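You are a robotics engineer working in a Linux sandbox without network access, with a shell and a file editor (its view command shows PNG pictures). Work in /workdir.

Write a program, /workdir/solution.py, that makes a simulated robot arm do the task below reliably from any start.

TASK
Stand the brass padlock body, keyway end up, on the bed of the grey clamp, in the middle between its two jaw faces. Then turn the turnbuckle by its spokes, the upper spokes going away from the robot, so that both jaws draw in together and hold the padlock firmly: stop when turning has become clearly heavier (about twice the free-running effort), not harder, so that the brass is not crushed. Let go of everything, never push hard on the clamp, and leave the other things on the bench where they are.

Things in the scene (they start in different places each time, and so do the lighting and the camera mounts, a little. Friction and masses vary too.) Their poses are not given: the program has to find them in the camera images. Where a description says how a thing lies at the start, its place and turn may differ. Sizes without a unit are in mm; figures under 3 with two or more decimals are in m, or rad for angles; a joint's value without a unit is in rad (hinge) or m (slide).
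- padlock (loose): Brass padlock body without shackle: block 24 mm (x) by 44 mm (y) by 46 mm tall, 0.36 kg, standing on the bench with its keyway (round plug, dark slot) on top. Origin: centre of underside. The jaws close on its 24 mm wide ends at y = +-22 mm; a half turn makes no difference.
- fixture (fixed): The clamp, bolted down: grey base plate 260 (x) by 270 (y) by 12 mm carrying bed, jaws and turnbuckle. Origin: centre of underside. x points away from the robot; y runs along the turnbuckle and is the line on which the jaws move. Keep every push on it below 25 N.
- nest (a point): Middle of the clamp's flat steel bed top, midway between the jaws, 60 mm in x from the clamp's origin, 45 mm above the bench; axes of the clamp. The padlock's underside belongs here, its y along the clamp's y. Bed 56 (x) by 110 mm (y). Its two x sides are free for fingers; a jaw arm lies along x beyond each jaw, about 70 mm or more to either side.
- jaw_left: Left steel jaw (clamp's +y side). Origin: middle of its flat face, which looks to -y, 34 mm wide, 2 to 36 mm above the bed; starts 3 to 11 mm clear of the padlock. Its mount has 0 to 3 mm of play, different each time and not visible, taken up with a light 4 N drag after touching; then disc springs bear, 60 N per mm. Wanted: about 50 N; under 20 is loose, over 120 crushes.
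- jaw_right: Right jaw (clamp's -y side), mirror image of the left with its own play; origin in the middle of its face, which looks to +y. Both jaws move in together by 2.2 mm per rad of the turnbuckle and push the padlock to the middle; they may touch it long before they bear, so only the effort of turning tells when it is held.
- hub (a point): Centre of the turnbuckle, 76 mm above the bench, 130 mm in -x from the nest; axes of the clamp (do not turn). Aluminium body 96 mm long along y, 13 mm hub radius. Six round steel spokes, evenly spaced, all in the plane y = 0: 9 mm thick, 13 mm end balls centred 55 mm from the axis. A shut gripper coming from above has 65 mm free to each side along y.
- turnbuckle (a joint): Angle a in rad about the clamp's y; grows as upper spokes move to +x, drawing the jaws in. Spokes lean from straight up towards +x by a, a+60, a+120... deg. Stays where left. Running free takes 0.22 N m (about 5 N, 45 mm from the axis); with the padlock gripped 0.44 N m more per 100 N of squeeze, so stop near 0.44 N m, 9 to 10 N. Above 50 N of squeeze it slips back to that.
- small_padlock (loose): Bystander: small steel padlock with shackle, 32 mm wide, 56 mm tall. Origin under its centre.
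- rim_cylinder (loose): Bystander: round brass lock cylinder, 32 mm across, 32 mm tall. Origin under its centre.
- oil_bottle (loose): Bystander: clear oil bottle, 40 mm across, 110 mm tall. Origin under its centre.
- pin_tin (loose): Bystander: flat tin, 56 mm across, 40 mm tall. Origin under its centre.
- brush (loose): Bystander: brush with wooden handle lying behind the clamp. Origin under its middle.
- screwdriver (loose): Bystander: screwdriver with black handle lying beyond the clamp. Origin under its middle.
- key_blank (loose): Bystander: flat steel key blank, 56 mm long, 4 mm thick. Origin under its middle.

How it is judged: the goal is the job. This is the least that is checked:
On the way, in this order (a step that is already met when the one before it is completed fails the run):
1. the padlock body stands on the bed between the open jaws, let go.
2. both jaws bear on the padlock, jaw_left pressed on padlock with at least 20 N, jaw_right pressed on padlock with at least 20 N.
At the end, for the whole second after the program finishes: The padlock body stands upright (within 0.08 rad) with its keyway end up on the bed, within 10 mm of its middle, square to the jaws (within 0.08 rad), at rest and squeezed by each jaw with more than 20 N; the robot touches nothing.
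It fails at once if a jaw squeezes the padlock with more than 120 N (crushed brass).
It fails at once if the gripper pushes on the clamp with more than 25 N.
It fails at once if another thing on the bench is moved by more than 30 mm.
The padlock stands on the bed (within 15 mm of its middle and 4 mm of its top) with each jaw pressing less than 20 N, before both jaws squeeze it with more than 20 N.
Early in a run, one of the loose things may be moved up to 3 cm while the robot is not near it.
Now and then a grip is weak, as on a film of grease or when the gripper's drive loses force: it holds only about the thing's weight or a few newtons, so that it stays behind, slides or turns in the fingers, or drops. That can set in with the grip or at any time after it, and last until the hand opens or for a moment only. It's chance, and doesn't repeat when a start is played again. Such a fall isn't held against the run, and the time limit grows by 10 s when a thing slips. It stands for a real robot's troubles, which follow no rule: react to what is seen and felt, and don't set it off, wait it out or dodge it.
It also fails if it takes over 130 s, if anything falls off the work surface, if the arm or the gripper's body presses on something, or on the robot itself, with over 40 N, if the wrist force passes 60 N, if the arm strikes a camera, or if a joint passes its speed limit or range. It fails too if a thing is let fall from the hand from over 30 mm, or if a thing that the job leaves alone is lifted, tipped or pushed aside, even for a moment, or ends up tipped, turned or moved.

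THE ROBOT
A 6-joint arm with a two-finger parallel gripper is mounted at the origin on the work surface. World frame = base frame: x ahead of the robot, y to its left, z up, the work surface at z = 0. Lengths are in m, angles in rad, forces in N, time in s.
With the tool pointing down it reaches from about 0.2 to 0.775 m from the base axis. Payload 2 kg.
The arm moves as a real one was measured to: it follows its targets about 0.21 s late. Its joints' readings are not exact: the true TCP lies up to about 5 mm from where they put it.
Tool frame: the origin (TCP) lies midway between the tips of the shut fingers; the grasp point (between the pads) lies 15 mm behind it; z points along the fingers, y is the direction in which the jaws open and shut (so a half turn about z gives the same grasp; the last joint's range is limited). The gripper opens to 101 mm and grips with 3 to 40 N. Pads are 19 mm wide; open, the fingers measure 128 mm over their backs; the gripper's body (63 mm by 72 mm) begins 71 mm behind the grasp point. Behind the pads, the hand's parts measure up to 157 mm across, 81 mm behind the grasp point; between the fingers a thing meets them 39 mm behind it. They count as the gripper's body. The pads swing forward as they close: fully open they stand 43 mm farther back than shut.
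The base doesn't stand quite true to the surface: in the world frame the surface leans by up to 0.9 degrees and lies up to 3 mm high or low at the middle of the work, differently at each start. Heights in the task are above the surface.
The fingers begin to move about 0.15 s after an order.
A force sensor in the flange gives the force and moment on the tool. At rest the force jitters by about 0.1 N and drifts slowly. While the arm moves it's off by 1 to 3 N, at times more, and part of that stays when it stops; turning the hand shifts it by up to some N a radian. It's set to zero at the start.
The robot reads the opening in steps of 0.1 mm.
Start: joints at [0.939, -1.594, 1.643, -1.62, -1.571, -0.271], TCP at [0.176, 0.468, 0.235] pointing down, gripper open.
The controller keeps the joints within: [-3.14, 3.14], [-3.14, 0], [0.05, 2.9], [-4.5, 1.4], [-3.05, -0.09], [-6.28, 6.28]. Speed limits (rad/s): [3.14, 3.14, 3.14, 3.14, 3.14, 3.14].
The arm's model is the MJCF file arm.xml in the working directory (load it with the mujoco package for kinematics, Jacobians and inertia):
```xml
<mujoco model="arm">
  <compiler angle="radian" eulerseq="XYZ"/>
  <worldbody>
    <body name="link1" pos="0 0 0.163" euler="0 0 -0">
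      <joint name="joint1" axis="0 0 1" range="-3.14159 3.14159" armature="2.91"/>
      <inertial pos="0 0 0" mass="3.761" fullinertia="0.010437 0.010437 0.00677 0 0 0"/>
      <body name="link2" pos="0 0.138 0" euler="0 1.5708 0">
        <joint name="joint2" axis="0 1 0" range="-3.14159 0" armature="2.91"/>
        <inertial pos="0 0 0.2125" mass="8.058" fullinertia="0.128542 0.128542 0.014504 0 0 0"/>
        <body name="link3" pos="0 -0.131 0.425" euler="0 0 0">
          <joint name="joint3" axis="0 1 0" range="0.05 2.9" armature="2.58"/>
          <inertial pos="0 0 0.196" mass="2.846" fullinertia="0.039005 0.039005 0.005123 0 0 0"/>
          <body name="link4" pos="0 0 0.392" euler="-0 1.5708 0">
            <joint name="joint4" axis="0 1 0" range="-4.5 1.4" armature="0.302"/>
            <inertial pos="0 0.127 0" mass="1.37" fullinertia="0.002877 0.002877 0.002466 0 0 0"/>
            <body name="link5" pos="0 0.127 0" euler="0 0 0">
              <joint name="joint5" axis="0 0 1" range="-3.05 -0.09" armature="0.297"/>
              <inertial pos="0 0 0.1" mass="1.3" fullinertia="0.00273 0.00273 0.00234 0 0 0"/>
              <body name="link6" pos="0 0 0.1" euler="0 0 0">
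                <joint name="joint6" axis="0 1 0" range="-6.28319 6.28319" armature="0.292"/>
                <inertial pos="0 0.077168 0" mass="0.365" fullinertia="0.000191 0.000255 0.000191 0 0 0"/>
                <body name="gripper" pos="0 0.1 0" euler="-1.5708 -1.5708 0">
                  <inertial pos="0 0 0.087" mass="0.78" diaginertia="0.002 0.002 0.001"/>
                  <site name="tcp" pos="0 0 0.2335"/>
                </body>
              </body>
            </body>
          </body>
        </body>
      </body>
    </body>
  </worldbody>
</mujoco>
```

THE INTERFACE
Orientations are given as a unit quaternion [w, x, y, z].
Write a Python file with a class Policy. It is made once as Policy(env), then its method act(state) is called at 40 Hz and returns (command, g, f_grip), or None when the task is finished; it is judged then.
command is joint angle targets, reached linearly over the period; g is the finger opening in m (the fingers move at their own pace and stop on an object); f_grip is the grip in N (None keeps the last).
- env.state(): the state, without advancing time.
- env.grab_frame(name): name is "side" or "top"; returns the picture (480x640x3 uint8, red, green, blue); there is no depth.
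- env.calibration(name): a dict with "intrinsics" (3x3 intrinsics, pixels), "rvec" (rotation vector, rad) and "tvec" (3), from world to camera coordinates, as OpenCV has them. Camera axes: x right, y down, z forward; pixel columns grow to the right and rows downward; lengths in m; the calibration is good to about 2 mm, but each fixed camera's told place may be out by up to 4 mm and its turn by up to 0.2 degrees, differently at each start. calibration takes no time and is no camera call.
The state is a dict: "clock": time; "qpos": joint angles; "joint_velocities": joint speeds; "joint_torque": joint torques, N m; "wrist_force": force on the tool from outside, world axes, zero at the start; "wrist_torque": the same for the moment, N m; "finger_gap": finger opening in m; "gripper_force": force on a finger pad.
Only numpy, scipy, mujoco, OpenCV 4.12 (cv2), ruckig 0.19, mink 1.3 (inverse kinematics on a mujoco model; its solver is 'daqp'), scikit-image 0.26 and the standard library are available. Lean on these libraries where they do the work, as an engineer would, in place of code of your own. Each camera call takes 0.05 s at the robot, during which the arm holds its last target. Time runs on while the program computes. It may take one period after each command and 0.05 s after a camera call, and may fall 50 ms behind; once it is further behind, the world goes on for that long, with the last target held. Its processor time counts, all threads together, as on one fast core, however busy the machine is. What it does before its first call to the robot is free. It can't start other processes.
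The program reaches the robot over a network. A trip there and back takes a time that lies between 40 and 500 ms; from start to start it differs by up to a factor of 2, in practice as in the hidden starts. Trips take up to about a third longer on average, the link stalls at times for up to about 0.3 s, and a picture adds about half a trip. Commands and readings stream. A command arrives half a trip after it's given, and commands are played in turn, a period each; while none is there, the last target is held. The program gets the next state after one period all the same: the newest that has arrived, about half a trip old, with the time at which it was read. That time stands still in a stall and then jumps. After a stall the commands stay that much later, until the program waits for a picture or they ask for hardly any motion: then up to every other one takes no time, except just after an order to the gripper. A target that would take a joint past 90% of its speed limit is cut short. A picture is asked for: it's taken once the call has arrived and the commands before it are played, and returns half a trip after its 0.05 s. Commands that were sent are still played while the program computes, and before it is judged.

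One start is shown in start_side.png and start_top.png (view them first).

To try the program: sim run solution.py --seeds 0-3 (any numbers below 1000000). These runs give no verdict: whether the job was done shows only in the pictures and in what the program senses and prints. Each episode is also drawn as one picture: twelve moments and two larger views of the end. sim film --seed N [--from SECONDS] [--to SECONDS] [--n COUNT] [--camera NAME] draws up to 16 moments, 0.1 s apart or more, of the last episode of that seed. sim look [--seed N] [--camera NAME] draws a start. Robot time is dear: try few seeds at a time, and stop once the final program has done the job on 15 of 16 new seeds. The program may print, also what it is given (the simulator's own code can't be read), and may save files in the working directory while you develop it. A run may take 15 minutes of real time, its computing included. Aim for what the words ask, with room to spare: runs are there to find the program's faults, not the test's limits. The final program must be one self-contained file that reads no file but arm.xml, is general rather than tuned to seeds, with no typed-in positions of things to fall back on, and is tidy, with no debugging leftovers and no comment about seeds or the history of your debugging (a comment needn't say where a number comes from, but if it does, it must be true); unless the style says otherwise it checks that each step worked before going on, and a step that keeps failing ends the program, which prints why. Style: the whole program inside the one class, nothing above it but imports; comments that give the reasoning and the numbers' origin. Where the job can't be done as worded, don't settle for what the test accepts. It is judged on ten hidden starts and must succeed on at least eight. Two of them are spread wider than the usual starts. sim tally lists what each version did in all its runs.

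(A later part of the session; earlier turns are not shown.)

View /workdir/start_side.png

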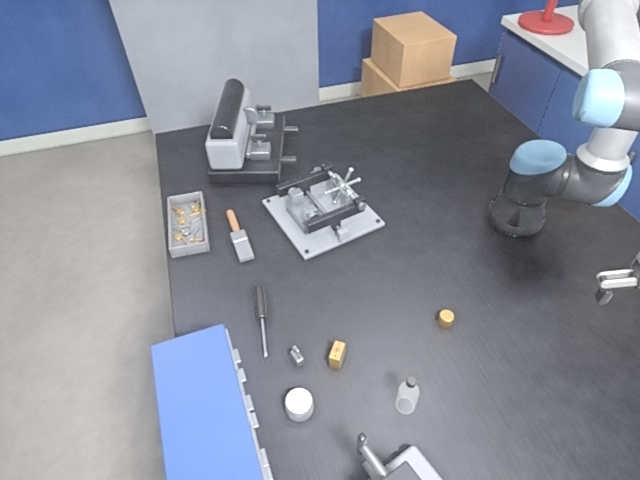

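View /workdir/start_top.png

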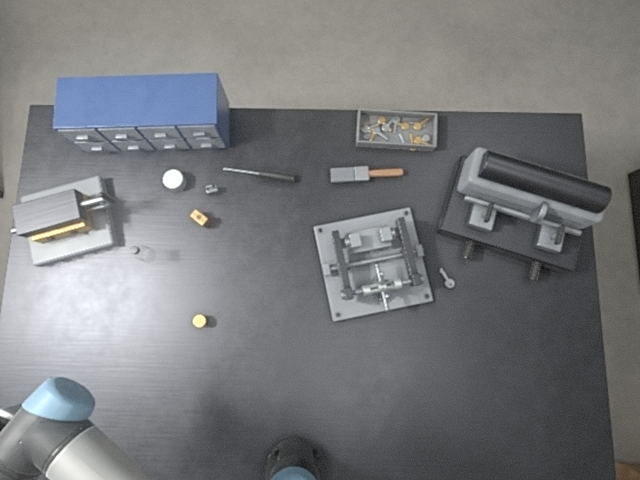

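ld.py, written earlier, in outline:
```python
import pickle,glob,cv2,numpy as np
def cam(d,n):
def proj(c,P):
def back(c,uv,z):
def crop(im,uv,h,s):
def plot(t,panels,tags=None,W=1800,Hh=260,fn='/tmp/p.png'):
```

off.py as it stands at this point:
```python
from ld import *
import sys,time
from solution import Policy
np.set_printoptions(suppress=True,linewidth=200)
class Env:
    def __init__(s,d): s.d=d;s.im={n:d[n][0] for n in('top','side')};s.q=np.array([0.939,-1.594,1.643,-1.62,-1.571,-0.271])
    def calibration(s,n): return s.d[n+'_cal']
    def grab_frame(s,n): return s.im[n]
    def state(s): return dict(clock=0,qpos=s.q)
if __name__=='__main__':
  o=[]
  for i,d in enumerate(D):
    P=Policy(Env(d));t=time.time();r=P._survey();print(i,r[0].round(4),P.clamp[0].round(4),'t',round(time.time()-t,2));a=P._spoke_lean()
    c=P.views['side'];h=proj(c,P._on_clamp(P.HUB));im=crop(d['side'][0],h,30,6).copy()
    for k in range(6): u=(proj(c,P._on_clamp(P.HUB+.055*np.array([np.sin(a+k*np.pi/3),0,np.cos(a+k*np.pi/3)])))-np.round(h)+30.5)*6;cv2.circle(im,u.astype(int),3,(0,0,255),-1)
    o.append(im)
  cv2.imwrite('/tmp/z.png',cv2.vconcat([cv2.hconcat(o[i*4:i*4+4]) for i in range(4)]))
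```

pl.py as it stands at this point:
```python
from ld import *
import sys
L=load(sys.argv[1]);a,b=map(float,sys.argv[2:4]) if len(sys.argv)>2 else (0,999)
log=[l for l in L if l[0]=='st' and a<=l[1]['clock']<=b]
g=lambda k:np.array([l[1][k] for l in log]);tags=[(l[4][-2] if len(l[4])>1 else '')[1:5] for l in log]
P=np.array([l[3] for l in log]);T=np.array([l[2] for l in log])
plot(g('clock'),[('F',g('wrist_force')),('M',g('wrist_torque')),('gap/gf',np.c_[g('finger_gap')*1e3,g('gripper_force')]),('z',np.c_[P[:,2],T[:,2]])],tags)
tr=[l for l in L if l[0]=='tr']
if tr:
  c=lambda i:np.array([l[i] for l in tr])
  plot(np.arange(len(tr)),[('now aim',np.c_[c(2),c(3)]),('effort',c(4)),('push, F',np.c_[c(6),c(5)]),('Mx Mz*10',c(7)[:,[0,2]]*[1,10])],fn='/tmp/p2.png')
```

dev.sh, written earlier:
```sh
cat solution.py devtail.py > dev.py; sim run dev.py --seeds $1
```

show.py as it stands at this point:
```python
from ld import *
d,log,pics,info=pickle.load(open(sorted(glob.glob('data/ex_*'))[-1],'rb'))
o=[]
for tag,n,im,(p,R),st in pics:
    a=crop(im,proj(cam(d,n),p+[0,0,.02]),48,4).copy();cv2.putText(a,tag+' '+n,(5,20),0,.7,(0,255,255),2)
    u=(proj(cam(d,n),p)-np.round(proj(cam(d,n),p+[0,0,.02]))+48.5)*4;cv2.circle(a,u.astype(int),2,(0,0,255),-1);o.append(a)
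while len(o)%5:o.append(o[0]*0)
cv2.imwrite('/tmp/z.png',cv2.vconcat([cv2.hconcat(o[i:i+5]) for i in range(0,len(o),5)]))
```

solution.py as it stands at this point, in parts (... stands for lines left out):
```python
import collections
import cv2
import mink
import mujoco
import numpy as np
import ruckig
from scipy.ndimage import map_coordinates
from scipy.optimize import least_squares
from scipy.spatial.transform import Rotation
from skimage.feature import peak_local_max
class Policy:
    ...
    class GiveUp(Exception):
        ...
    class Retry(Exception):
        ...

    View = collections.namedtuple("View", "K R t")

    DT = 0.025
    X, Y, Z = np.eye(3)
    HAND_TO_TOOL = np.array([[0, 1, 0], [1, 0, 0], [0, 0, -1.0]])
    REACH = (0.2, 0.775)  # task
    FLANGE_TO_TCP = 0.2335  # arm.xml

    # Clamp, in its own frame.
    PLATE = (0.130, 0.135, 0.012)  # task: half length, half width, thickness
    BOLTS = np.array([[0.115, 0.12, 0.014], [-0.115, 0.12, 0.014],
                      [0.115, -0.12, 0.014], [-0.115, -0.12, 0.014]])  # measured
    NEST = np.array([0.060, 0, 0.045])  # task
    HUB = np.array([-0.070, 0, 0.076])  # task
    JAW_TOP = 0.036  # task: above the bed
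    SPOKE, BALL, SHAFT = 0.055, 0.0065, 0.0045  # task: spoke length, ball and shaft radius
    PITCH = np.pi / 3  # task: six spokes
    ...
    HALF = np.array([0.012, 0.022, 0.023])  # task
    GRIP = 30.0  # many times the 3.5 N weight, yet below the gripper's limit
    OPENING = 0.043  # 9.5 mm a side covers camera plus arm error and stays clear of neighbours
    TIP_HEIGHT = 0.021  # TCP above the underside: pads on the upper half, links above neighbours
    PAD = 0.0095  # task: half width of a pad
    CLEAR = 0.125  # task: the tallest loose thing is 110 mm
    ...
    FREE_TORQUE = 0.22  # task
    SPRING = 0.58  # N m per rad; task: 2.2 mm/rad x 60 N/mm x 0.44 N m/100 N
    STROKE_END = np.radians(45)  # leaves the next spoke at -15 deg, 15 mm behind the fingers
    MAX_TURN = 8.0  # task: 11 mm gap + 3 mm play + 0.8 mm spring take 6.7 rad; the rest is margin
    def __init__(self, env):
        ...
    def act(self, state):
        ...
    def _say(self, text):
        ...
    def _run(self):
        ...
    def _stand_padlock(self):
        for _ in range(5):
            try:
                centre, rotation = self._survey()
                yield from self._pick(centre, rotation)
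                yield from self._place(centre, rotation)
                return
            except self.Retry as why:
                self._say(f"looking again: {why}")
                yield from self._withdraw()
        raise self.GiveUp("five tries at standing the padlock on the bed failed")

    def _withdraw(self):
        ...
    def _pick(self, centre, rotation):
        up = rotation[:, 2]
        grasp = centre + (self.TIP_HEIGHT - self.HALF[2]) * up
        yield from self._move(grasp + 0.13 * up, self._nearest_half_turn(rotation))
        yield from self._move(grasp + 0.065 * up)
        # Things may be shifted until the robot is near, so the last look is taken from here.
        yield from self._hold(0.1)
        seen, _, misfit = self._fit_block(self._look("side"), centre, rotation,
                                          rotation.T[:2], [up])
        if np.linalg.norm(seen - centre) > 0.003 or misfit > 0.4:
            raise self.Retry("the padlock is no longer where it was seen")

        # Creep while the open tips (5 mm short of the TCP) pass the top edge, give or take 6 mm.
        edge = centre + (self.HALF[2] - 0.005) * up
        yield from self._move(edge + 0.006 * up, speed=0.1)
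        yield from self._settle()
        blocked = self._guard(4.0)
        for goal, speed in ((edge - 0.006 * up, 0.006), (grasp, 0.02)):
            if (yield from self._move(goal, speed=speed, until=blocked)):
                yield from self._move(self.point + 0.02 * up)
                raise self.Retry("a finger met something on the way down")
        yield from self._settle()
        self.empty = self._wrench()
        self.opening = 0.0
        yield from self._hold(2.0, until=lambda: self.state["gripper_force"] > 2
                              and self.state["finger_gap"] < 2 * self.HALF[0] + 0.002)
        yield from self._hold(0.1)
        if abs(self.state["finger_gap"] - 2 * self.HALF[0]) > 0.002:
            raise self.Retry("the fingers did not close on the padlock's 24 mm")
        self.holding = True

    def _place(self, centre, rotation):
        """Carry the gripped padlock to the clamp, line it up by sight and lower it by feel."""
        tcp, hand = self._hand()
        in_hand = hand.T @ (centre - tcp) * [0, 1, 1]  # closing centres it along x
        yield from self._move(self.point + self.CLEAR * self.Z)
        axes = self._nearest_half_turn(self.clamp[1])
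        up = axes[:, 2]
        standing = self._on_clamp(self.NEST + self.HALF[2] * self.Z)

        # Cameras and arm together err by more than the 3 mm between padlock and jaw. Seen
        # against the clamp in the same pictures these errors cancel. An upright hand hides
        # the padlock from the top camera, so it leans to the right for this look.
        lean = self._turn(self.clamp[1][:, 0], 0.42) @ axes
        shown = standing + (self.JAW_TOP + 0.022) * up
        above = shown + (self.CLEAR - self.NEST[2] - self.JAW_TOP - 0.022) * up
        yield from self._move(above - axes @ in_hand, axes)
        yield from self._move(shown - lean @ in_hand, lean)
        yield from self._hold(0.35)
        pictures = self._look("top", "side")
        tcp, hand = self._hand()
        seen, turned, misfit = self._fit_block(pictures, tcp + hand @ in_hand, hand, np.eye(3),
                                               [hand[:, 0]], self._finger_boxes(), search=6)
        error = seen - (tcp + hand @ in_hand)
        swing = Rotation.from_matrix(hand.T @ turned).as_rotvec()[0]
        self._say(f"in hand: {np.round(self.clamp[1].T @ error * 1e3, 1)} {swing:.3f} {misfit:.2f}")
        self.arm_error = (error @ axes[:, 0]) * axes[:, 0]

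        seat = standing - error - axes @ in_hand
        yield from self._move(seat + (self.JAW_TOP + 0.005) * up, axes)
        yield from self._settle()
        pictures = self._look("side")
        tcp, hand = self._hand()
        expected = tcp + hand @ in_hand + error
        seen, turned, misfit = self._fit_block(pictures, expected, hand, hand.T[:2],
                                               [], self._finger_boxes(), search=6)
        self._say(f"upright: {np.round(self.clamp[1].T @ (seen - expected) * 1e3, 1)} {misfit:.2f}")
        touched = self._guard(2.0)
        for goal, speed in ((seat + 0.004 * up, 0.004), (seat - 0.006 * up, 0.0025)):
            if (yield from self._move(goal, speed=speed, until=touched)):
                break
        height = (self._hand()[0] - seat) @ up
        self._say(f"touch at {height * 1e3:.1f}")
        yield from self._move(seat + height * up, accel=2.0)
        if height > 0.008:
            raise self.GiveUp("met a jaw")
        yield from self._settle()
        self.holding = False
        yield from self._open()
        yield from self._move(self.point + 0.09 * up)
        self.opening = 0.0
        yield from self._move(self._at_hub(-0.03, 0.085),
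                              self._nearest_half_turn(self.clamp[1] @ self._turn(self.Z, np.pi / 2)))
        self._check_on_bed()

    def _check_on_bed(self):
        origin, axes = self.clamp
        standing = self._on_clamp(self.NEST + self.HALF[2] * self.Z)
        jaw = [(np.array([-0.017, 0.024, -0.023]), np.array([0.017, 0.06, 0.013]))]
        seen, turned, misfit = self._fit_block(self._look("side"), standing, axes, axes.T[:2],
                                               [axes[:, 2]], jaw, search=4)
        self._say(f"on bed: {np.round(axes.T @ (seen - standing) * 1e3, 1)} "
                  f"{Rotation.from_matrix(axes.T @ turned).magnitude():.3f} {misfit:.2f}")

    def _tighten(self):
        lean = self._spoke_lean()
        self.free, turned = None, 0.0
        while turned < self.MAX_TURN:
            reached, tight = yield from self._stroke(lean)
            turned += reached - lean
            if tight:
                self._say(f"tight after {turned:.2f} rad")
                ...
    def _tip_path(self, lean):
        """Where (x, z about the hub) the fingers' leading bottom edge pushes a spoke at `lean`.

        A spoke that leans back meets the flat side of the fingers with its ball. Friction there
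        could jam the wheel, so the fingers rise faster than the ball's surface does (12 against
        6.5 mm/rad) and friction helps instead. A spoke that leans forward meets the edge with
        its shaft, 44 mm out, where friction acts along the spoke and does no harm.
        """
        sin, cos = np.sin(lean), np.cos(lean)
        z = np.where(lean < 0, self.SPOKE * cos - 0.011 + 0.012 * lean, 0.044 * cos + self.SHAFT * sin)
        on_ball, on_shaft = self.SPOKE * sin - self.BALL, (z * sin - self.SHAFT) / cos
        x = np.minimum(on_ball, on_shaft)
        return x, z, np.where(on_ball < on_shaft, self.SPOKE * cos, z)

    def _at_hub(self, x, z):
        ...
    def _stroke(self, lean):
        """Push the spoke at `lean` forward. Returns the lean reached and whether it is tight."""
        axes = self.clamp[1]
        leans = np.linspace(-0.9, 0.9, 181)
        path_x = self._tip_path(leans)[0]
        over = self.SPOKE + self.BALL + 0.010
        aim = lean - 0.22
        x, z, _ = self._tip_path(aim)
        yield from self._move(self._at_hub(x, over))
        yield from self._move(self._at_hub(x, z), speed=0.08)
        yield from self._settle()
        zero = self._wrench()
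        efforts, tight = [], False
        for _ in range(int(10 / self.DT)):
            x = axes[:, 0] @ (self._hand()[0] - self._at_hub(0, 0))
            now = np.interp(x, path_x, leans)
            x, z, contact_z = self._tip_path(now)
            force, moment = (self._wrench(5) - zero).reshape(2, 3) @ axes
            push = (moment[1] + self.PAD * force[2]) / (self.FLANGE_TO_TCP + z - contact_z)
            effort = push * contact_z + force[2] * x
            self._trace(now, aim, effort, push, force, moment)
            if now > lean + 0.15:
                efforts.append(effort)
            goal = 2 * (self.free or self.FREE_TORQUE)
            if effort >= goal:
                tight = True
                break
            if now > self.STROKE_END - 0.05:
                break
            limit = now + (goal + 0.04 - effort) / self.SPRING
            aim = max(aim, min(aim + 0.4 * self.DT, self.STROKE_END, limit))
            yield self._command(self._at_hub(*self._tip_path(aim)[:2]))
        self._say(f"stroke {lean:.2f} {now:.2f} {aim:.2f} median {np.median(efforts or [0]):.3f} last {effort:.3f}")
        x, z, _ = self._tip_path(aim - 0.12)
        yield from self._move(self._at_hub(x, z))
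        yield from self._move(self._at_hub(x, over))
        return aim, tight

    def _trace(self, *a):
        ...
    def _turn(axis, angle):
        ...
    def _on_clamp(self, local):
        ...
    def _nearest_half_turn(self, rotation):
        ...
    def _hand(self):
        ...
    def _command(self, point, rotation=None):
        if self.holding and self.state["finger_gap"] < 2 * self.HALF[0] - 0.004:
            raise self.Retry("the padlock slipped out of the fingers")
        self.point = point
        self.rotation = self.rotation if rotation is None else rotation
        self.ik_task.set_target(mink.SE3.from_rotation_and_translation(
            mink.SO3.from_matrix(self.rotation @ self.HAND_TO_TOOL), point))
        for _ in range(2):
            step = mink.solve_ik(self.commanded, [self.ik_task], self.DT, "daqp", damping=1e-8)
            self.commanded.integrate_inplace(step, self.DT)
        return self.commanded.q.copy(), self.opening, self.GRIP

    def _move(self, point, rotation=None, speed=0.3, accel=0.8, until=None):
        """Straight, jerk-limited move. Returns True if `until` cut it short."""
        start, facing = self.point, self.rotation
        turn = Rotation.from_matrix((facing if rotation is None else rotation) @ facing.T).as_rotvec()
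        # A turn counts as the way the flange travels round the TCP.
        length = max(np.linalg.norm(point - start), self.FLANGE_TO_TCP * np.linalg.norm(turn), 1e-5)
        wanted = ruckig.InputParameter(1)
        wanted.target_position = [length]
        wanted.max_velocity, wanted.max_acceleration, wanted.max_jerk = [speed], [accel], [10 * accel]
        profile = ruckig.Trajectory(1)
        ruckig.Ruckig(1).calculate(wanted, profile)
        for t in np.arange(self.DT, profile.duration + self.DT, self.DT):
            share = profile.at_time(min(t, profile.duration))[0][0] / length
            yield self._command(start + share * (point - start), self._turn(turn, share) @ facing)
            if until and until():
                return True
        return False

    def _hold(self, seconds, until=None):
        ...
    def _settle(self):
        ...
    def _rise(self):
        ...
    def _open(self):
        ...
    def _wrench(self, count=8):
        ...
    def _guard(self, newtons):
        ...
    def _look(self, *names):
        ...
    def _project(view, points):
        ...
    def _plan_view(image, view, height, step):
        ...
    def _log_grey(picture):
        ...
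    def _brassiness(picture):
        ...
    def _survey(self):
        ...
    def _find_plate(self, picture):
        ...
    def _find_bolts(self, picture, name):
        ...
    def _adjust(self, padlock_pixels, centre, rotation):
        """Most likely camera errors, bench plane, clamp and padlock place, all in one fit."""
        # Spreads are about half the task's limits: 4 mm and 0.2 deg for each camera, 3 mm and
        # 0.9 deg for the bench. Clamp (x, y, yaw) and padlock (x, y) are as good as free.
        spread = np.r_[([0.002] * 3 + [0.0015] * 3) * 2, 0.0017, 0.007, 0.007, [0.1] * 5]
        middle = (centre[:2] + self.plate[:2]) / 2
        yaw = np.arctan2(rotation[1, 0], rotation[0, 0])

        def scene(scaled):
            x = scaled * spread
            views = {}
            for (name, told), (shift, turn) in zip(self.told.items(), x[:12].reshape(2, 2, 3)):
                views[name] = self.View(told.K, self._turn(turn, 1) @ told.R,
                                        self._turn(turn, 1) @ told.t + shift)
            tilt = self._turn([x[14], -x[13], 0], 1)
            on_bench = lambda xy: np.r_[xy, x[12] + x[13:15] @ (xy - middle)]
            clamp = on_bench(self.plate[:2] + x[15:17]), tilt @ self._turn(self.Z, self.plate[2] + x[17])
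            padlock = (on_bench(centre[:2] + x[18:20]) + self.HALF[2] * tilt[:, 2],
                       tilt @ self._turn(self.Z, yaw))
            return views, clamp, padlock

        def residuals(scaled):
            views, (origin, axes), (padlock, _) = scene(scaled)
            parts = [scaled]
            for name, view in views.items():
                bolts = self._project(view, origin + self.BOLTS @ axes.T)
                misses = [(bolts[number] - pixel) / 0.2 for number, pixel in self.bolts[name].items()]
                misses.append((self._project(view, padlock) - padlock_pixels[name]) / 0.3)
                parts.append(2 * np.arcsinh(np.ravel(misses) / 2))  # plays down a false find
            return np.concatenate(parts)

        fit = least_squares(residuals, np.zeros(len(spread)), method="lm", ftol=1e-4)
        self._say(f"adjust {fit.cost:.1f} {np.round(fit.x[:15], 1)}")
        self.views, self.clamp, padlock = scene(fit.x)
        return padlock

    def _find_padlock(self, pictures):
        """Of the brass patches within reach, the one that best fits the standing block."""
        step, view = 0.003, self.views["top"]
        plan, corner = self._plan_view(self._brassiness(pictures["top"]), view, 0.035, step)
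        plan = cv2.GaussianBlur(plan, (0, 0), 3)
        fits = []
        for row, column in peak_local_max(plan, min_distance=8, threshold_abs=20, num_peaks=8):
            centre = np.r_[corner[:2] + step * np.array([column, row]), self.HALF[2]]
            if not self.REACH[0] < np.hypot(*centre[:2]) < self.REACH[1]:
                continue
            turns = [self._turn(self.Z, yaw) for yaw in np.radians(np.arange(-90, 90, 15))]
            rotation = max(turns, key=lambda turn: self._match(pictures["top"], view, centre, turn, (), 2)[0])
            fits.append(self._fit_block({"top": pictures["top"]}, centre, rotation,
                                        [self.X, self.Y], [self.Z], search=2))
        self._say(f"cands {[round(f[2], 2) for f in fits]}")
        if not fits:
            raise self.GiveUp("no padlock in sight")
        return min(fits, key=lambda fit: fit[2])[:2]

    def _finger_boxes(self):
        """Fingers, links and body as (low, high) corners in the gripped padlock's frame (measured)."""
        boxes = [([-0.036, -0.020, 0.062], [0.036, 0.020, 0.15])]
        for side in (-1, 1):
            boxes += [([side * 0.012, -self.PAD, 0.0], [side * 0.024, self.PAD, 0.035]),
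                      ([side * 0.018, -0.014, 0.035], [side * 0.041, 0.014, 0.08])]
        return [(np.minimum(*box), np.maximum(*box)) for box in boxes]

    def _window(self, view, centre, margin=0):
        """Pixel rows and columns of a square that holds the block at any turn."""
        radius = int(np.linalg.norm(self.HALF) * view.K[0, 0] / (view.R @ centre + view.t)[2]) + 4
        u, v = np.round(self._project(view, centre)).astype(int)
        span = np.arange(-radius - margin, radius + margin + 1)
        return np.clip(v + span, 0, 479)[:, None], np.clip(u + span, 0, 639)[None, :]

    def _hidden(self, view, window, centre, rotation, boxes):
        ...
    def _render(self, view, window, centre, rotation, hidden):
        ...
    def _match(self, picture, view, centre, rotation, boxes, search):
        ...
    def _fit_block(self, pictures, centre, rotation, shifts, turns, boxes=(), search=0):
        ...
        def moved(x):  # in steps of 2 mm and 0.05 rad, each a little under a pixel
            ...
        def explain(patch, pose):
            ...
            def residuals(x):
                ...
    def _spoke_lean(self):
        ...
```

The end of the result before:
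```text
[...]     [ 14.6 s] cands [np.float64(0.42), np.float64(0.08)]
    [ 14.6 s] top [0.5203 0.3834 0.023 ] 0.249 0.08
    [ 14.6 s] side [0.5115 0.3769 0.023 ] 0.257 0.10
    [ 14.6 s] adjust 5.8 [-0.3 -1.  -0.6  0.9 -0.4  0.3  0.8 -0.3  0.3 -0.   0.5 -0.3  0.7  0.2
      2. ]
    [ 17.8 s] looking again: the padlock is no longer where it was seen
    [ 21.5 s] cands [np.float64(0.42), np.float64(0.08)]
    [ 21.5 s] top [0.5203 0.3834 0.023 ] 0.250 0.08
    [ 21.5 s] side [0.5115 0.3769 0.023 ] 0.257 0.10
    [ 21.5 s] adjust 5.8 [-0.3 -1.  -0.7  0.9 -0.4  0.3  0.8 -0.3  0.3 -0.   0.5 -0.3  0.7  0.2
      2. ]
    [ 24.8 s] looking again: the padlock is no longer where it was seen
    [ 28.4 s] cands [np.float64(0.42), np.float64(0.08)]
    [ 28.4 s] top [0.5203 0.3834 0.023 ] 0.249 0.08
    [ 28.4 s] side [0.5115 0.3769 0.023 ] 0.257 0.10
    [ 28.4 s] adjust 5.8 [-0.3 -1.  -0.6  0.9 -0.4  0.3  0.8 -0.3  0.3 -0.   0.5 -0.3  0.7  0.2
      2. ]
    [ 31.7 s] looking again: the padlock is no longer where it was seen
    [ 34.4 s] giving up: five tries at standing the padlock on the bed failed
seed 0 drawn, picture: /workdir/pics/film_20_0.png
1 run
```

```bash
cd /workdir; cat > pics.py <<'E'
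from ld import *
import sys
np.set_printoptions(suppress=True,precision=4)
o=[]
for key in sys.argv[1:]:
  L=load(key)
  for l in L:
    if l[0]=='pic': pic=l
    if l[0]=='fit':
      c,R,mis=l[4][:3]
      for n in l[1]:
        if len(l[1])==1 and pic[2]['clock']<1.5 or (len(pic[1])==2 and len(l[1])==1): continue
        v=pic[4][n];uv=proj(v,c);a=crop(pic[1][n],uv,25,6).copy()
        for s in np.array(np.meshgrid(*[[-1,1]]*3)).reshape(3,-1).T:
            cv2.circle(a,((proj(v,c+R@(s*[.012,.022,.023]))-np.round(uv)+25.5)*6).astype(int),2,(0,0,255),-1)
        cv2.putText(a,'%s %.1f %s %.2f'%(key,pic[2]['clock'],n,mis),(3,15),0,.5,(0,255,255));o.append(a)
while len(o)%6:o.append(o[0]*0)
cv2.imwrite('/tmp/z.png',cv2.vconcat([cv2.hconcat(o[i:i+6]) for i in range(0,len(o),6)]))
E
python pics.py 5238
```

View /tmp/z.png

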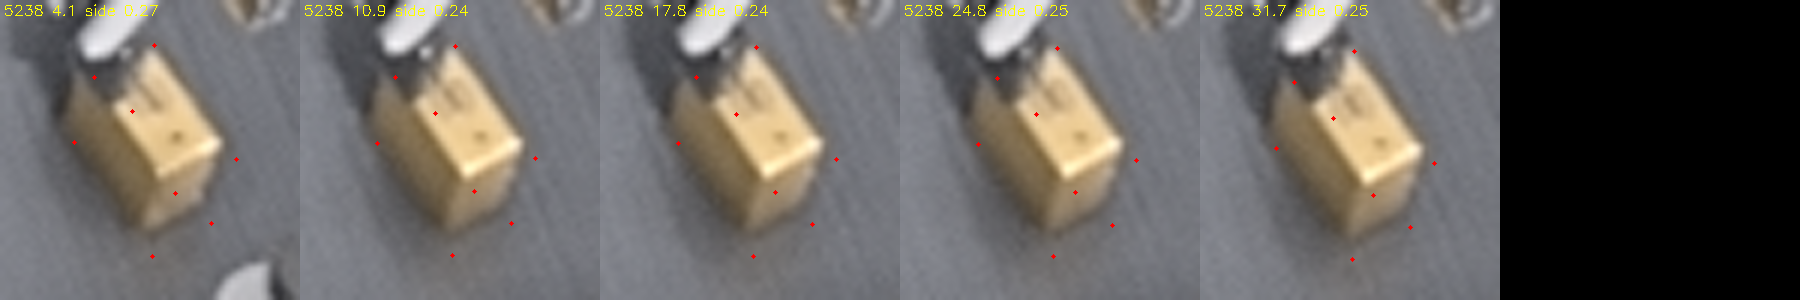

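```bash
cd /workdir; cat > t1.py <<'E'
from off import *
L=load('5238');P=Policy(Env(L[0][1]|dict(top=[0],side=[0])));o=[]
for l in L:
    if l[0]=='pic': pic=l
    if l[0]=='fit' and len(pic[1])==1:
        v=P.View(*pic[4]['side']);c,R=l[2][:2];print(c,l[4][0]);w=P._window(v,c)
        for a in (P._brassiness(pic[1]['side'][w]),P._render(v,w,c,R,np.zeros((w[0].size,)*2))@[30,30,60,0],P._render(v,w,*l[4][:2],np.zeros((w[0].size,)*2))@[30,30,60,0]): o.append(cv2.resize(np.clip(a*3+30,0,255).astype('u1'),(300,300),interpolation=0))
cv2.imwrite('/tmp/z.png',cv2.hconcat(o[:6]))
E
python t1.py
```

View /tmp/z.png

```text
[0.51287854 0.39611839 0.02731116] [0.51045121 0.40270358 0.02739865]
[0.51571769 0.37932825 0.02727935] [0.51373458 0.38501314 0.02735687]
[0.51570932 0.37932324 0.02727674] [0.51360479 0.38535566 0.02735898]
[0.51571863 0.37932378 0.02728167] [0.51349603 0.38556369 0.02736677]
[0.51572124 0.37932394 0.02727841] [0.51394768 0.38447888 0.02734874]
```

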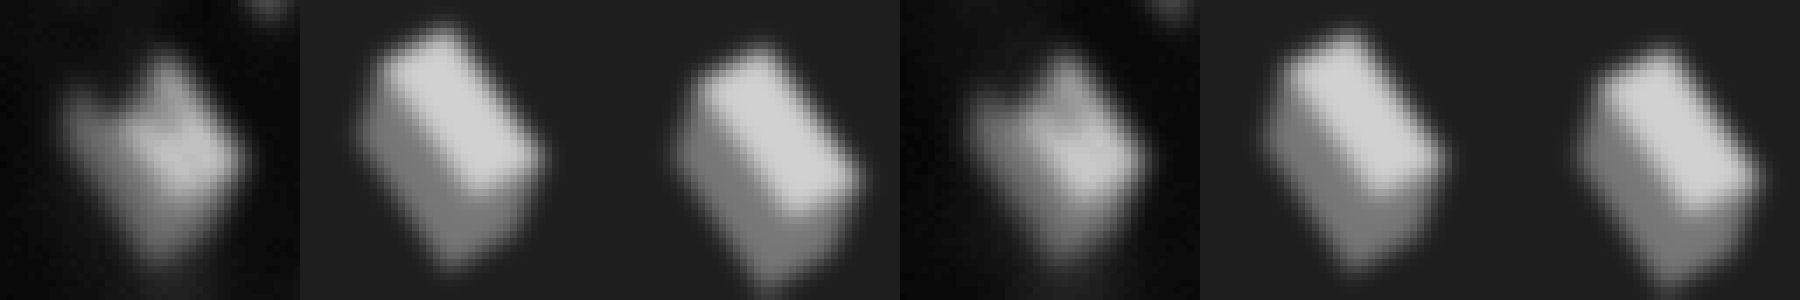

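```bash
cd /workdir; python - <<'E'
s=open('solution.py').read()
s=s.replace("grasp + 0.065 * up)","grasp + 0.08 * up)")
s=s.replace("""rotation.T[:2], [up])
""","""rotation.T[:2], [], self._finger_boxes(self.OPENING, 0.085))
        self._say(f"hover {np.round((seen - centre) * 1e3, 1)} {misfit:.2f}")
""")
i=s.index("    def _finger_boxes");j=s.index("    def _window")
s=s[:i]+'''    def _finger_boxes(self, gap=0.024, raised=0.0):
        """Body, pads and links (measured) as (low, high) corners in the padlock's frame."""
        boxes = [([-0.036, -0.020, 0.062], [0.036, 0.020, 0.15])]
        for side in (-1, 1):
            boxes += [([side * gap / 2, -self.PAD, 0], [side * (gap / 2 + 0.013), self.PAD, 0.035]),
                      ([side * (gap / 2 + 0.006), -0.014, 0.035], [side * (gap / 2 + 0.029), 0.014, 0.08])]
        return np.sort(boxes, axis=1) + raised * self.Z

'''+s[j:]
s=s.replace("for _ in range(5):","for _ in range(2):")
open('solution.py','w').write(s)
E
sh dev.sh 0; python pics.py 5238; python pl.py 5238
```

```text
seed 0: ran (47.53 s, 0.2 s of it while the program computed)
  peaks (forces smoothed over 0.04 s; joint_speed as a share of its limit): {'wrist_N': 14.08, 'joint_speed': 0.42}
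  printed:
    key 5238
    [  0.9 s] cands [np.float64(0.42), np.float64(0.08)]
    [  0.9 s] top [0.5174 0.4001 0.023 ] 0.259 0.08
    [  0.9 s] side [0.5087 0.3938 0.023 ] 0.261 0.09
    [  0.9 s] adjust 5.6 [-0.3 -1.  -0.6  0.9 -0.4  0.3  0.8 -0.3  0.3  0.   0.5 -0.3  0.7  0.2
      2. ]
    [  4.0 s] hover [-0.1  0.5  0. ] 0.11
    [ 15.5 s] in hand: [ 1.3 -3.8 -2.4] 0.030 0.16
    [ 17.9 s] upright: [-0.6  2.4  0. ] 0.19
    [ 29.5 s] touch at -0.1
    [ 34.0 s] on bed: [-0.7  4.6 -0. ] 0.004 0.11
    [ 34.5 s] lean 18.5 32.3 -0.4
    [ 38.9 s] stroke 0.32 0.74 0.79 median 0.374 last 0.365
    [ 44.2 s] stroke -0.26 0.17 0.38 median 0.328 last 0.459
    [ 45.0 s] tight after 1.11 rad
    [ 46.1 s] on bed: [-0.8  4.1 -0. ] 0.002 0.12
    [ 46.1 s] done: the padlock is clamped
seed 0 drawn, picture: /workdir/pics/film_21_0.png
1 run
```

View /tmp/z.png

View /tmp/p2.png

View /tmp/p.png

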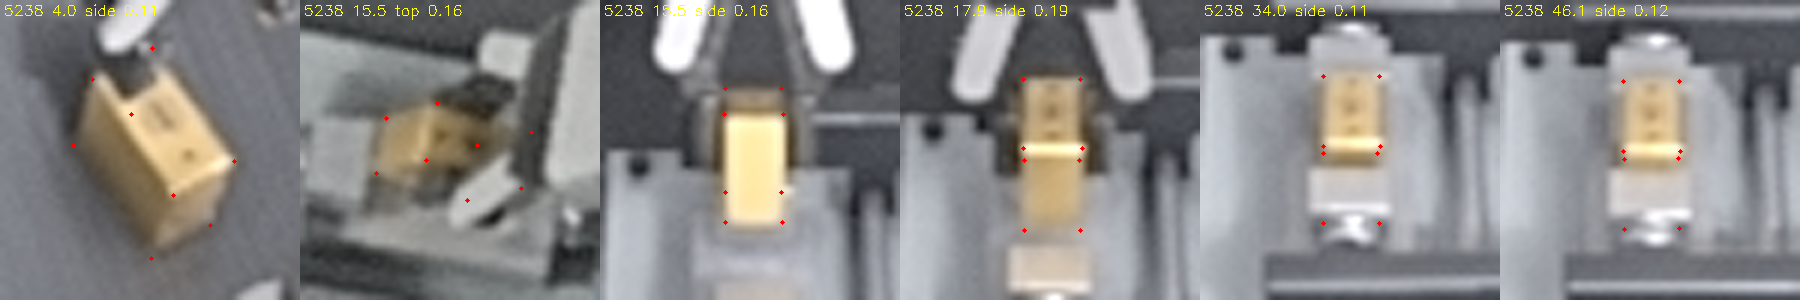

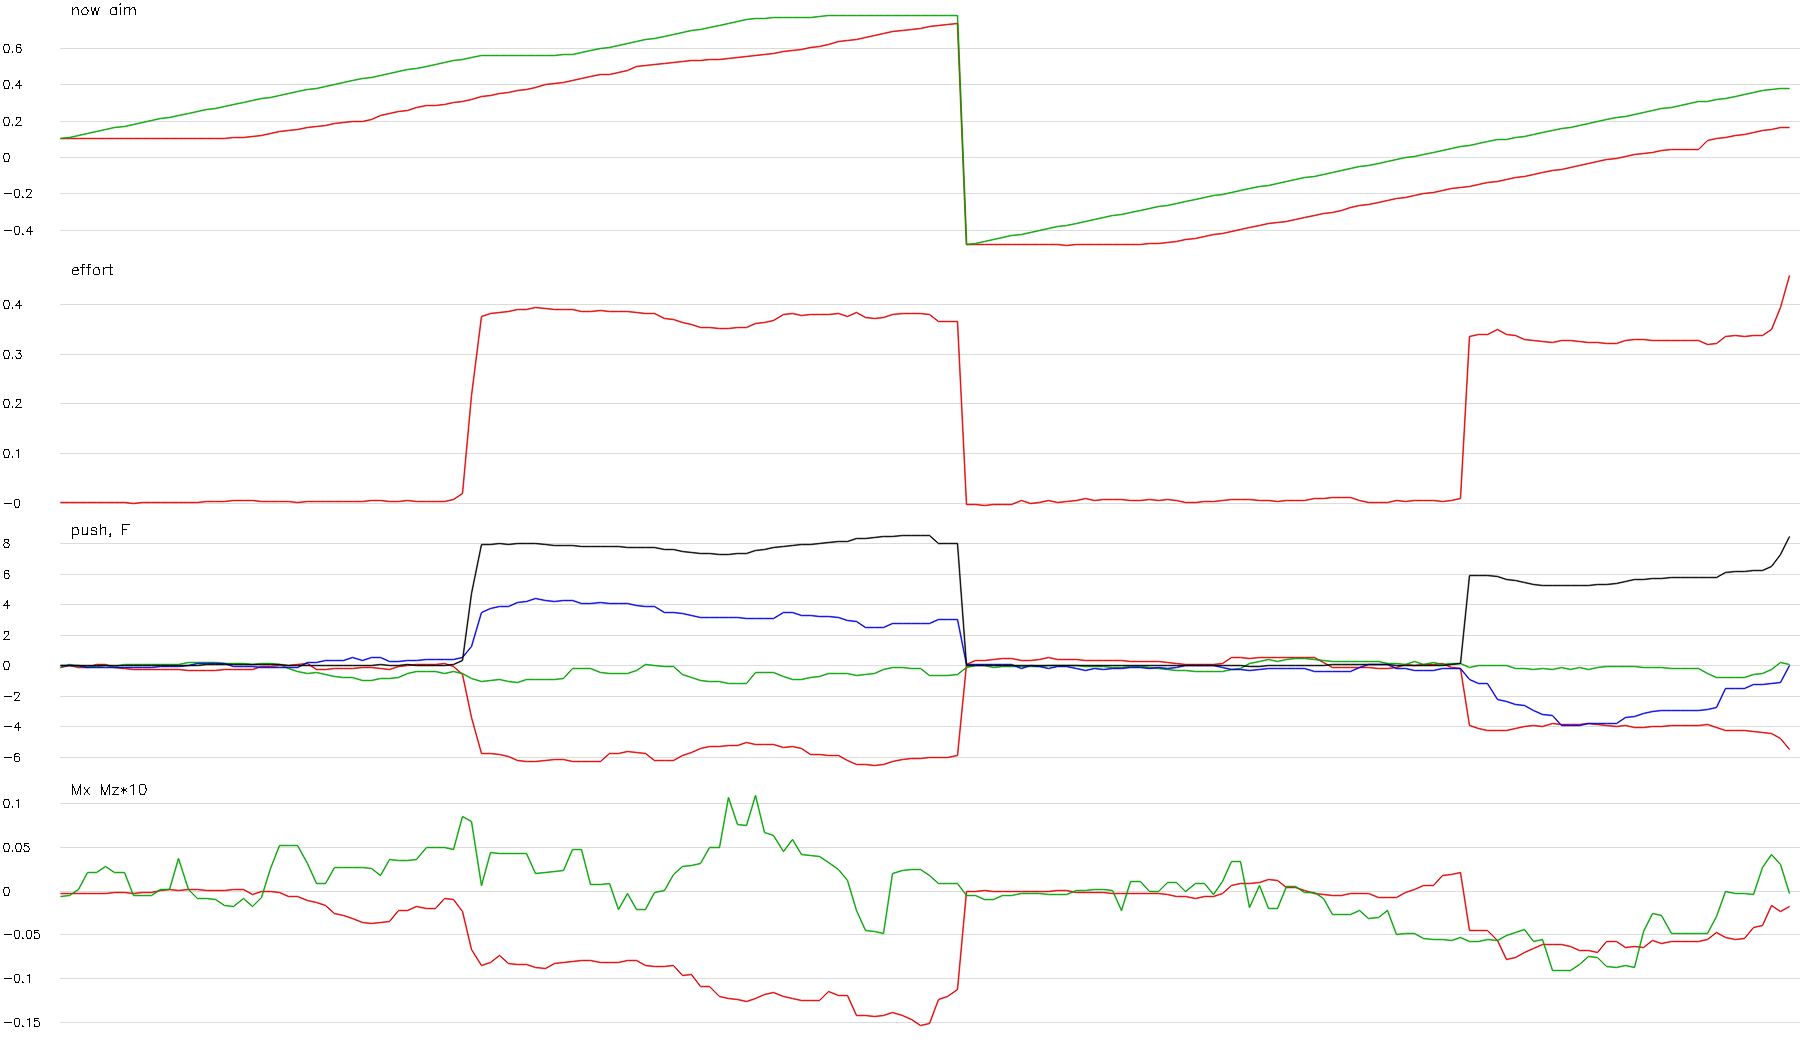

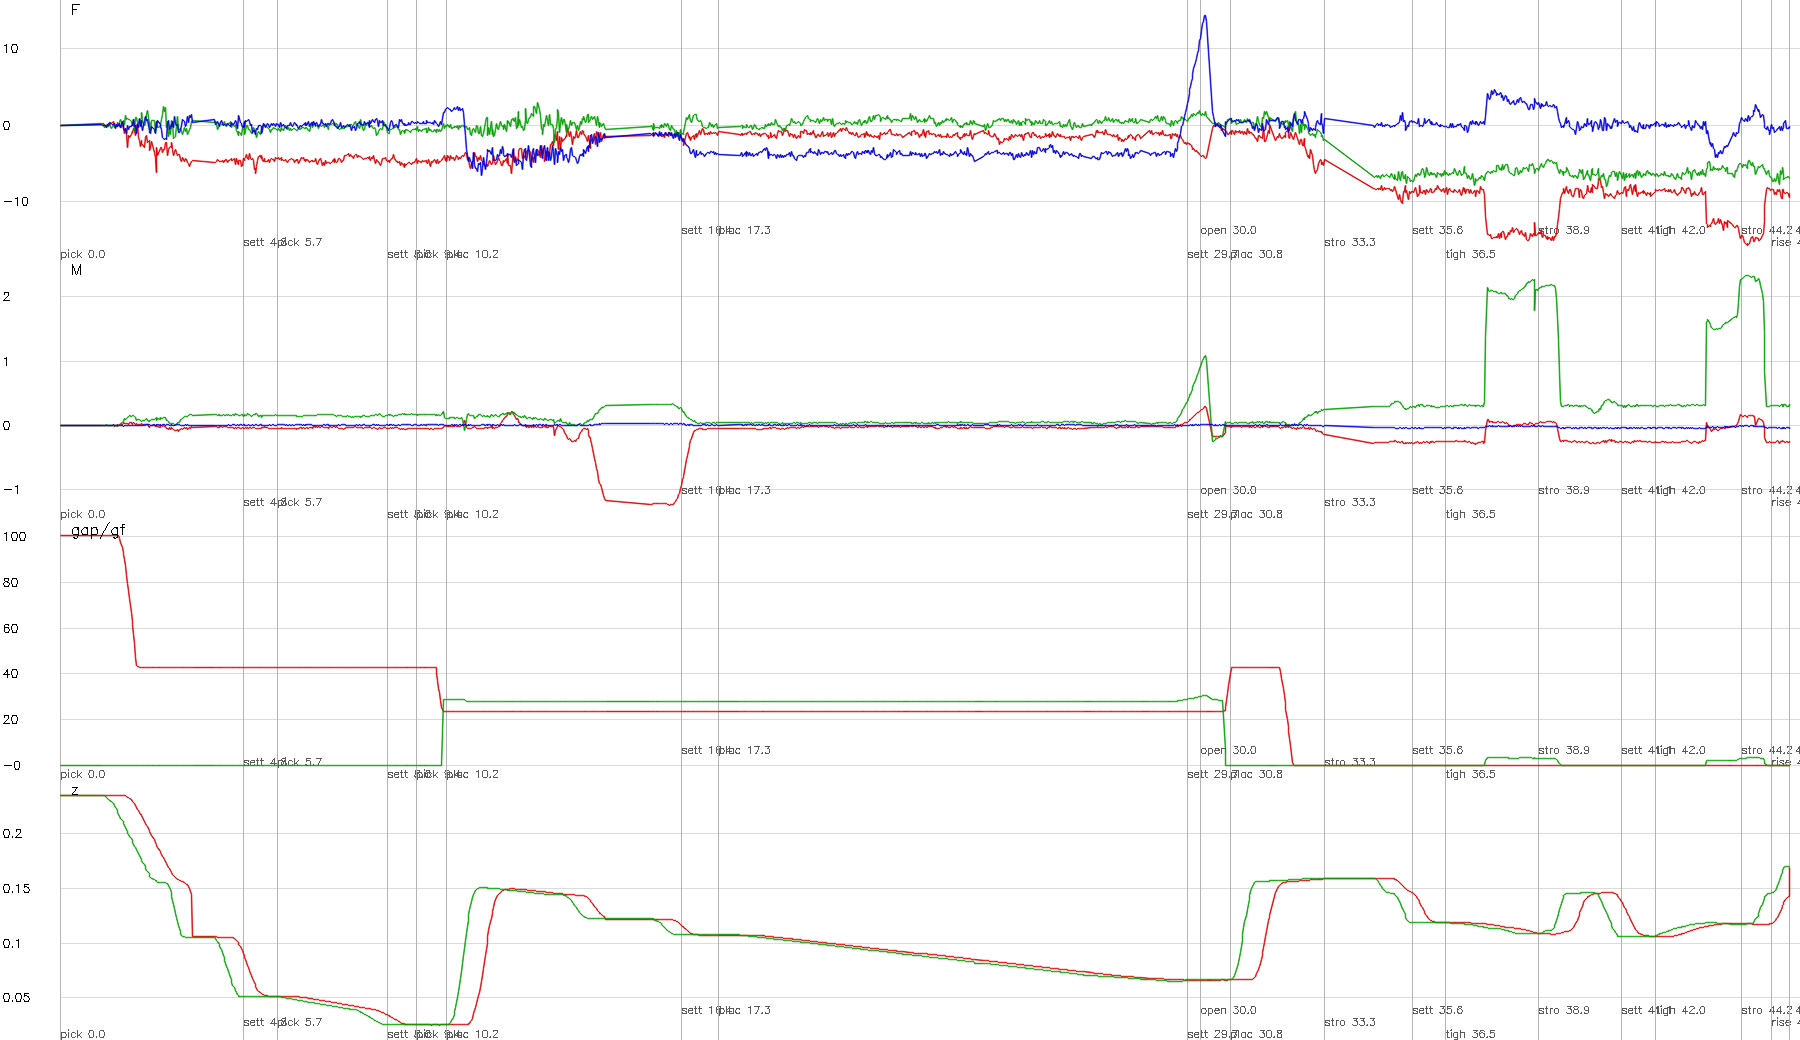

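```bash
cd /workdir; python - <<'E'
s=open('solution.py').read()
s=s.replace("    FLANGE_TO_TCP = 0.2335  # arm.xml\n","""    WRIST_TO_TCP = 0.3335  # arm.xml, from link6, about which the sensor's moments are (measured)
""").replace("max(np.linalg.norm(point - start), self.FLANGE_TO_TCP * np","max(np.linalg.norm(point - start), 0.25 * np").replace("self.FLANGE_TO_TCP","self.WRIST_TO_TCP")
s=s.replace("# A turn counts as the way the flange travels round the TCP.","# A turn counts as the way travelled 0.25 m from its axis, about where the flange is.")
i=s.index("    def _place(");j=s.index("    def _check_on_bed")
s=s[:i]+'''    def _place(self, centre, rotation):
        """Carry the gripped padlock to the clamp, line it up by sight and lower it by feel."""
        tcp, picked = self._hand()
        in_hand = picked.T @ (centre - tcp) * [0, 1, 1]  # closing centres it along x
        yield from self._move(self.point + self.CLEAR * self.Z)
        axes = self._nearest_half_turn(self.clamp[1])
        up = axes[:, 2]
        standing = self._on_clamp(self.NEST + self.HALF[2] * self.Z)
        yield from self._move(standing + (self.CLEAR - self.NEST[2]) * up - axes @ in_hand, axes)
        seat = yield from self._sight(standing, axes, in_hand, picked)

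        touched = self._guard(2.0)
        for height, speed in ((self.JAW_TOP - 0.003, 0.0025), (0.003, 0.004), (-0.006, 0.0025)):
            if (yield from self._move(seat + height * up, speed=speed, until=touched)):
                break
        height = (self._hand()[0] - seat) @ up
        self._say(f"touch at {height * 1e3:.1f}")
        yield from self._move(seat + height * up, accel=2.0)
        if height > 0.02:
            raise self.GiveUp("met a jaw")
        yield from self._settle()
        self.holding = False
        yield from self._open()
        yield from self._move(self.point + 0.09 * up)
        self.opening = 0.0
        yield from self._move(self._at_hub(-0.03, 0.085),
                              self._nearest_half_turn(self.clamp[1] @ self._turn(self.Z, np.pi / 2)))
        self._check_on_bed()

    def _sight(self, standing, axes, in_hand, picked):
        up = axes[:, 2]
        leaning = self._turn(self.clamp[1][:, 0], 0.42) @ axes
        yield from self._move(standing + (self.JAW_TOP + 0.022) * up - leaning @ in_hand, leaning)
        yield from self._hold(0.35)
        pictures = self._look("top", "side")
        tcp, leaning = self._hand()
        seen, turned, misfit = self._fit_block(pictures, tcp + leaning @ in_hand, leaning, np.eye(3),
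                                               [leaning[:, 0]], self._finger_boxes(), search=6)
        first = seen - (tcp + leaning @ in_hand)
        swing = Rotation.from_matrix(leaning.T @ turned).as_rotvec()[0]
        self._say(f"in hand: {np.round(self.clamp[1].T @ first * 1e3, 1)} {swing:.3f} {misfit:.2f}")

        yield from self._move(standing + (self.JAW_TOP + 0.007) * up - first - axes @ in_hand, axes)
        yield from self._hold(0.35)
        pictures = self._look("side")
        tcp, upright = self._hand()
        across = self.views["side"].R[:2]
        seen, turned, misfit = self._fit_block(pictures, tcp + upright @ in_hand + first, upright, across,
                                               [], self._finger_boxes(), search=6)
        second = seen - (tcp + upright @ in_hand)

        def residuals(x):
            arm, slid = x[:3], np.r_[0, x[3:]]
            return np.r_[(arm + leaning @ slid - first) / 0.5e-3,
                         across @ (arm + upright @ slid - second) / 0.5e-3,
                         arm / 0.004, np.arcsinh((slid + picked.T @ arm)[1:] / 0.003) * 1.5]

        fit = least_squares(residuals, np.zeros(5), x_scale=1e-3)
        self.arm_error, slid = fit.x[:3], np.r_[0, fit.x[3:]]
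        self._say(f"upright: {np.round(self.clamp[1].T @ second * 1e3, 1)} {misfit:.2f} fit {np.round(fit.x * 1e3, 1)} cost {fit.cost:.1f}")
        seat = standing - self.arm_error - axes @ (in_hand + slid)
        yield from self._move(seat + (self.JAW_TOP + 0.003) * up, speed=0.02)
        yield from self._settle()
        return seat

'''+s[j:]
s=s.replace("[-0.017, 0.024, -0.023]","[-0.017, 0.029, -0.023]")
s=s.replace("np.where(on_ball < on_shaft, self.SPOKE * cos, z)","np.where(on_ball < on_shaft - 0.0006, self.SPOKE * cos, z)")
s=s.replace("for _ in range(2):\n            try","for _ in range(3):\n            try")
s=s.replace('''        self._say(f"cands {[round(f[2], 2) for f in fits]}")\n''','').replace('''        self._say(f"adjust {fit.cost:.1f} {np.round(fit.x[:15], 1)}")\n''','')
open('solution.py','w').write(s)
E
cp devtail.py devtail0.py; cat >> devtail.py <<'E'
    def _tighten(s):
        p,R=s.point,s.rotation
        yield from s._move(p+[0,.25,.03]); yield from s._hold(.3)
        o,a=s.clamp; c=s._on_clamp(s.NEST+[0,0,.023])
        r=s._fit_block(s._look('top'),c,a,a.T[:2],[a[:,2]],search=4)
        print('TRUTH',np.round(a.T@(r[0]-c)*1e3,1),round(r[2],2))
        yield from s._move(p,R)
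        yield from super()._tighten()
E
sh dev.sh 0-3
```

```text
seed 0: ran (65.94 s, 0.17 s of it while the program computed)
  peaks (forces smoothed over 0.04 s; joint_speed as a share of its limit): {'wrist_N': 12.36, 'joint_speed': 0.4}
  printed:
    key 5238
    [  0.9 s] top [0.5174 0.4001 0.023 ] 0.259 0.08
    [  0.9 s] side [0.5087 0.3938 0.023 ] 0.261 0.09
    [  4.1 s] hover [-0.   0.5  0. ] 0.11
    [ 15.5 s] in hand: [ 1.4 -3.9 -2.5] 0.031 0.16
    [ 17.2 s] upright: [ 0.6 -3.4 -3.1] 0.17 fit [ 0.9 -0.5 -6.1 -1.5  4.6] cost 2.7
    [ 29.9 s] touch at 0.8
    [ 34.2 s] on bed: [-0.2  3.5 -0. ] 0.004 0.11
    TRUTH [-0.5  2.5 -0. ] 0.11
    [ 38.3 s] lean 18.5 32.5 -0.4
    [ 42.5 s] stroke 0.32 0.74 0.79 median 0.250 last 0.241
    [ 49.2 s] stroke -0.26 0.74 0.79 median 0.237 last 0.257
    [ 56.0 s] stroke -0.26 0.74 0.79 median 0.248 last 0.259
    [ 62.7 s] stroke -0.26 0.69 0.78 median 0.250 last 0.462
    [ 63.5 s] tight after 3.60 rad
    [ 64.5 s] on bed: [-0.1  3.1 -0. ] 0.006 0.13
    [ 64.5 s] done: the padlock is clamped
seed 1: ran (71.34 s, 0.23 s of it while the program computed)
  peaks (forces smoothed over 0.04 s; joint_speed as a share of its limit): {'wrist_N': 10.44, 'joint_speed': 0.41}
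  printed:
    key 7915
    [  1.0 s] top [0.4788 0.3251 0.023 ] -0.203 0.10
    [  1.0 s] side [0.4811 0.3194 0.023 ] -0.229 0.10
    [  4.2 s] hover [-0.3  0.1  0. ] 0.11
    [ 15.5 s] in hand: [-0.6 -2.2 -2.5] 0.014 0.19
    [ 17.4 s] upright: [-1.6 -2.3 -2. ] 0.12 fit [-1.3  2.2 -3.7 -3.5  3. ] cost 1.2
    [ 30.2 s] touch at 0.2
    [ 34.5 s] on bed: [1.1 3.7 0. ] 0.029 0.12
    TRUTH [ 0.7  3.  -0. ] 0.12
    [ 38.7 s] lean 24.5 24.2 -2.4
    [ 42.6 s] stroke 0.43 0.74 0.79 median 0.245 last 0.236
    [ 49.4 s] stroke -0.26 0.74 0.79 median 0.236 last 0.237
    [ 56.3 s] stroke -0.26 0.74 0.79 median 0.232 last 0.235
    [ 63.1 s] stroke -0.26 0.74 0.79 median 0.235 last 0.287
    [ 68.0 s] stroke -0.26 -0.05 0.03 median 0.426 last 0.442
    [ 68.8 s] tight after 3.79 rad
    [ 69.9 s] on bed: [0.8 2.6 0. ] 0.050 0.16
    [ 69.9 s] done: the padlock is clamped
seed 2: ran (70.13 s, 0.29 s of it while the program computed)
  peaks (forces smoothed over 0.04 s; joint_speed as a share of its limit): {'wrist_N': 12.04, 'joint_speed': 0.44}
  printed:
    key 8715
    [  0.7 s] top [0.4788 0.2934 0.023 ] -0.672 0.08
    [  0.7 s] side [0.4811 0.294  0.023 ] -0.662 0.11
    [  3.6 s] hover [14.2  9.2  0.2] 0.11
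    [  3.6 s] looking again: the padlock is no longer where it was seen
    [  7.0 s] top [0.4937 0.3038 0.023 ] -0.666 0.09
    [  7.0 s] side [0.4957 0.3039 0.023 ] -0.660 0.11
    [  9.9 s] hover [ 0.  -0.2 -0. ] 0.11
    [ 20.9 s] in hand: [ 5.9 -3.7 -2.9] -0.035 0.25
    [ 22.6 s] upright: [ 5.3 -4.2 -2.4] 0.16 fit [ 5.6 -0.5 -2.9 -3.6  1.7] cost 1.9
    [ 35.7 s] touch at -0.6
    [ 40.1 s] on bed: [0.6 3.2 0. ] 0.032 0.12
    TRUTH [0.4 2.3 0. ] 0.08
    [ 43.8 s] lean 28.0 33.6 1.5
    [ 47.4 s] stroke 0.49 0.74 0.79 median 0.229 last 0.243
    [ 54.0 s] stroke -0.26 0.74 0.79 median 0.233 last 0.231
    [ 60.5 s] stroke -0.26 0.74 0.79 median 0.236 last 0.251
    [ 67.0 s] stroke -0.26 0.72 0.79 median 0.246 last 0.448
    [ 67.8 s] tight after 3.44 rad
    [ 68.7 s] on bed: [0.5 3.3 0. ] 0.023 0.14
    [ 68.7 s] done: the padlock is clamped
seed 3: ran (72.75 s, 0.23 s of it while the program computed)
  peaks (forces smoothed over 0.04 s; joint_speed as a share of its limit): {'wrist_N': 10.77, 'joint_speed': 0.44}
  printed:
    key 5024
    [  0.6 s] top [0.5437 0.1619 0.023 ] -0.404 0.07
    [  0.6 s] side [0.5428 0.1646 0.023 ] -0.442 0.12
    [  4.0 s] hover [20.6 -8.3  0.2] 0.12
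    [  4.0 s] looking again: the padlock is no longer where it was seen
    [  7.7 s] top [0.5644 0.1535 0.023 ] -0.399 0.06
    [  7.7 s] side [0.5635 0.1562 0.023 ] -0.439 0.12
    [ 11.1 s] hover [0.4 0.  0. ] 0.13
    [ 21.2 s] in hand: [ 0.5 -1.8  1.2] -0.015 0.21
    [ 22.7 s] upright: [ 0.3 -1.4  0.8] 0.17 fit [ 0.5 -1.1 -0.7  0.1  2. ] cost 0.3
    [ 34.6 s] touch at 1.5
    [ 38.6 s] on bed: [0.2 3.8 0. ] 0.000 0.14
    TRUTH [-1.   1.4 -0. ] 0.06
    [ 42.3 s] lean 32.5 45.3 -2.7
    [ 45.7 s] stroke 0.57 0.74 0.79 median 0.220 last 0.220
    [ 52.2 s] stroke -0.26 0.74 0.79 median 0.222 last 0.215
    [ 58.7 s] stroke -0.26 0.74 0.79 median 0.228 last 0.225
    [ 65.2 s] stroke -0.26 0.74 0.79 median 0.238 last 0.271
    [ 69.7 s] stroke -0.26 -0.07 0.01 median 0.430 last 0.441
    [ 70.5 s] tight after 3.63 rad
    [ 71.3 s] on bed: [0.3 3.3 0. ] 0.008 0.14
    [ 71.3 s] done: the padlock is clamped
seed 0 drawn, picture: /workdir/pics/film_25_0.png
seed 1 drawn, picture: /workdir/pics/film_25_1.png
seed 2 drawn, picture: /workdir/pics/film_25_2.png
seed 3 drawn, picture: /workdir/pics/film_25_3.png
4 run
```

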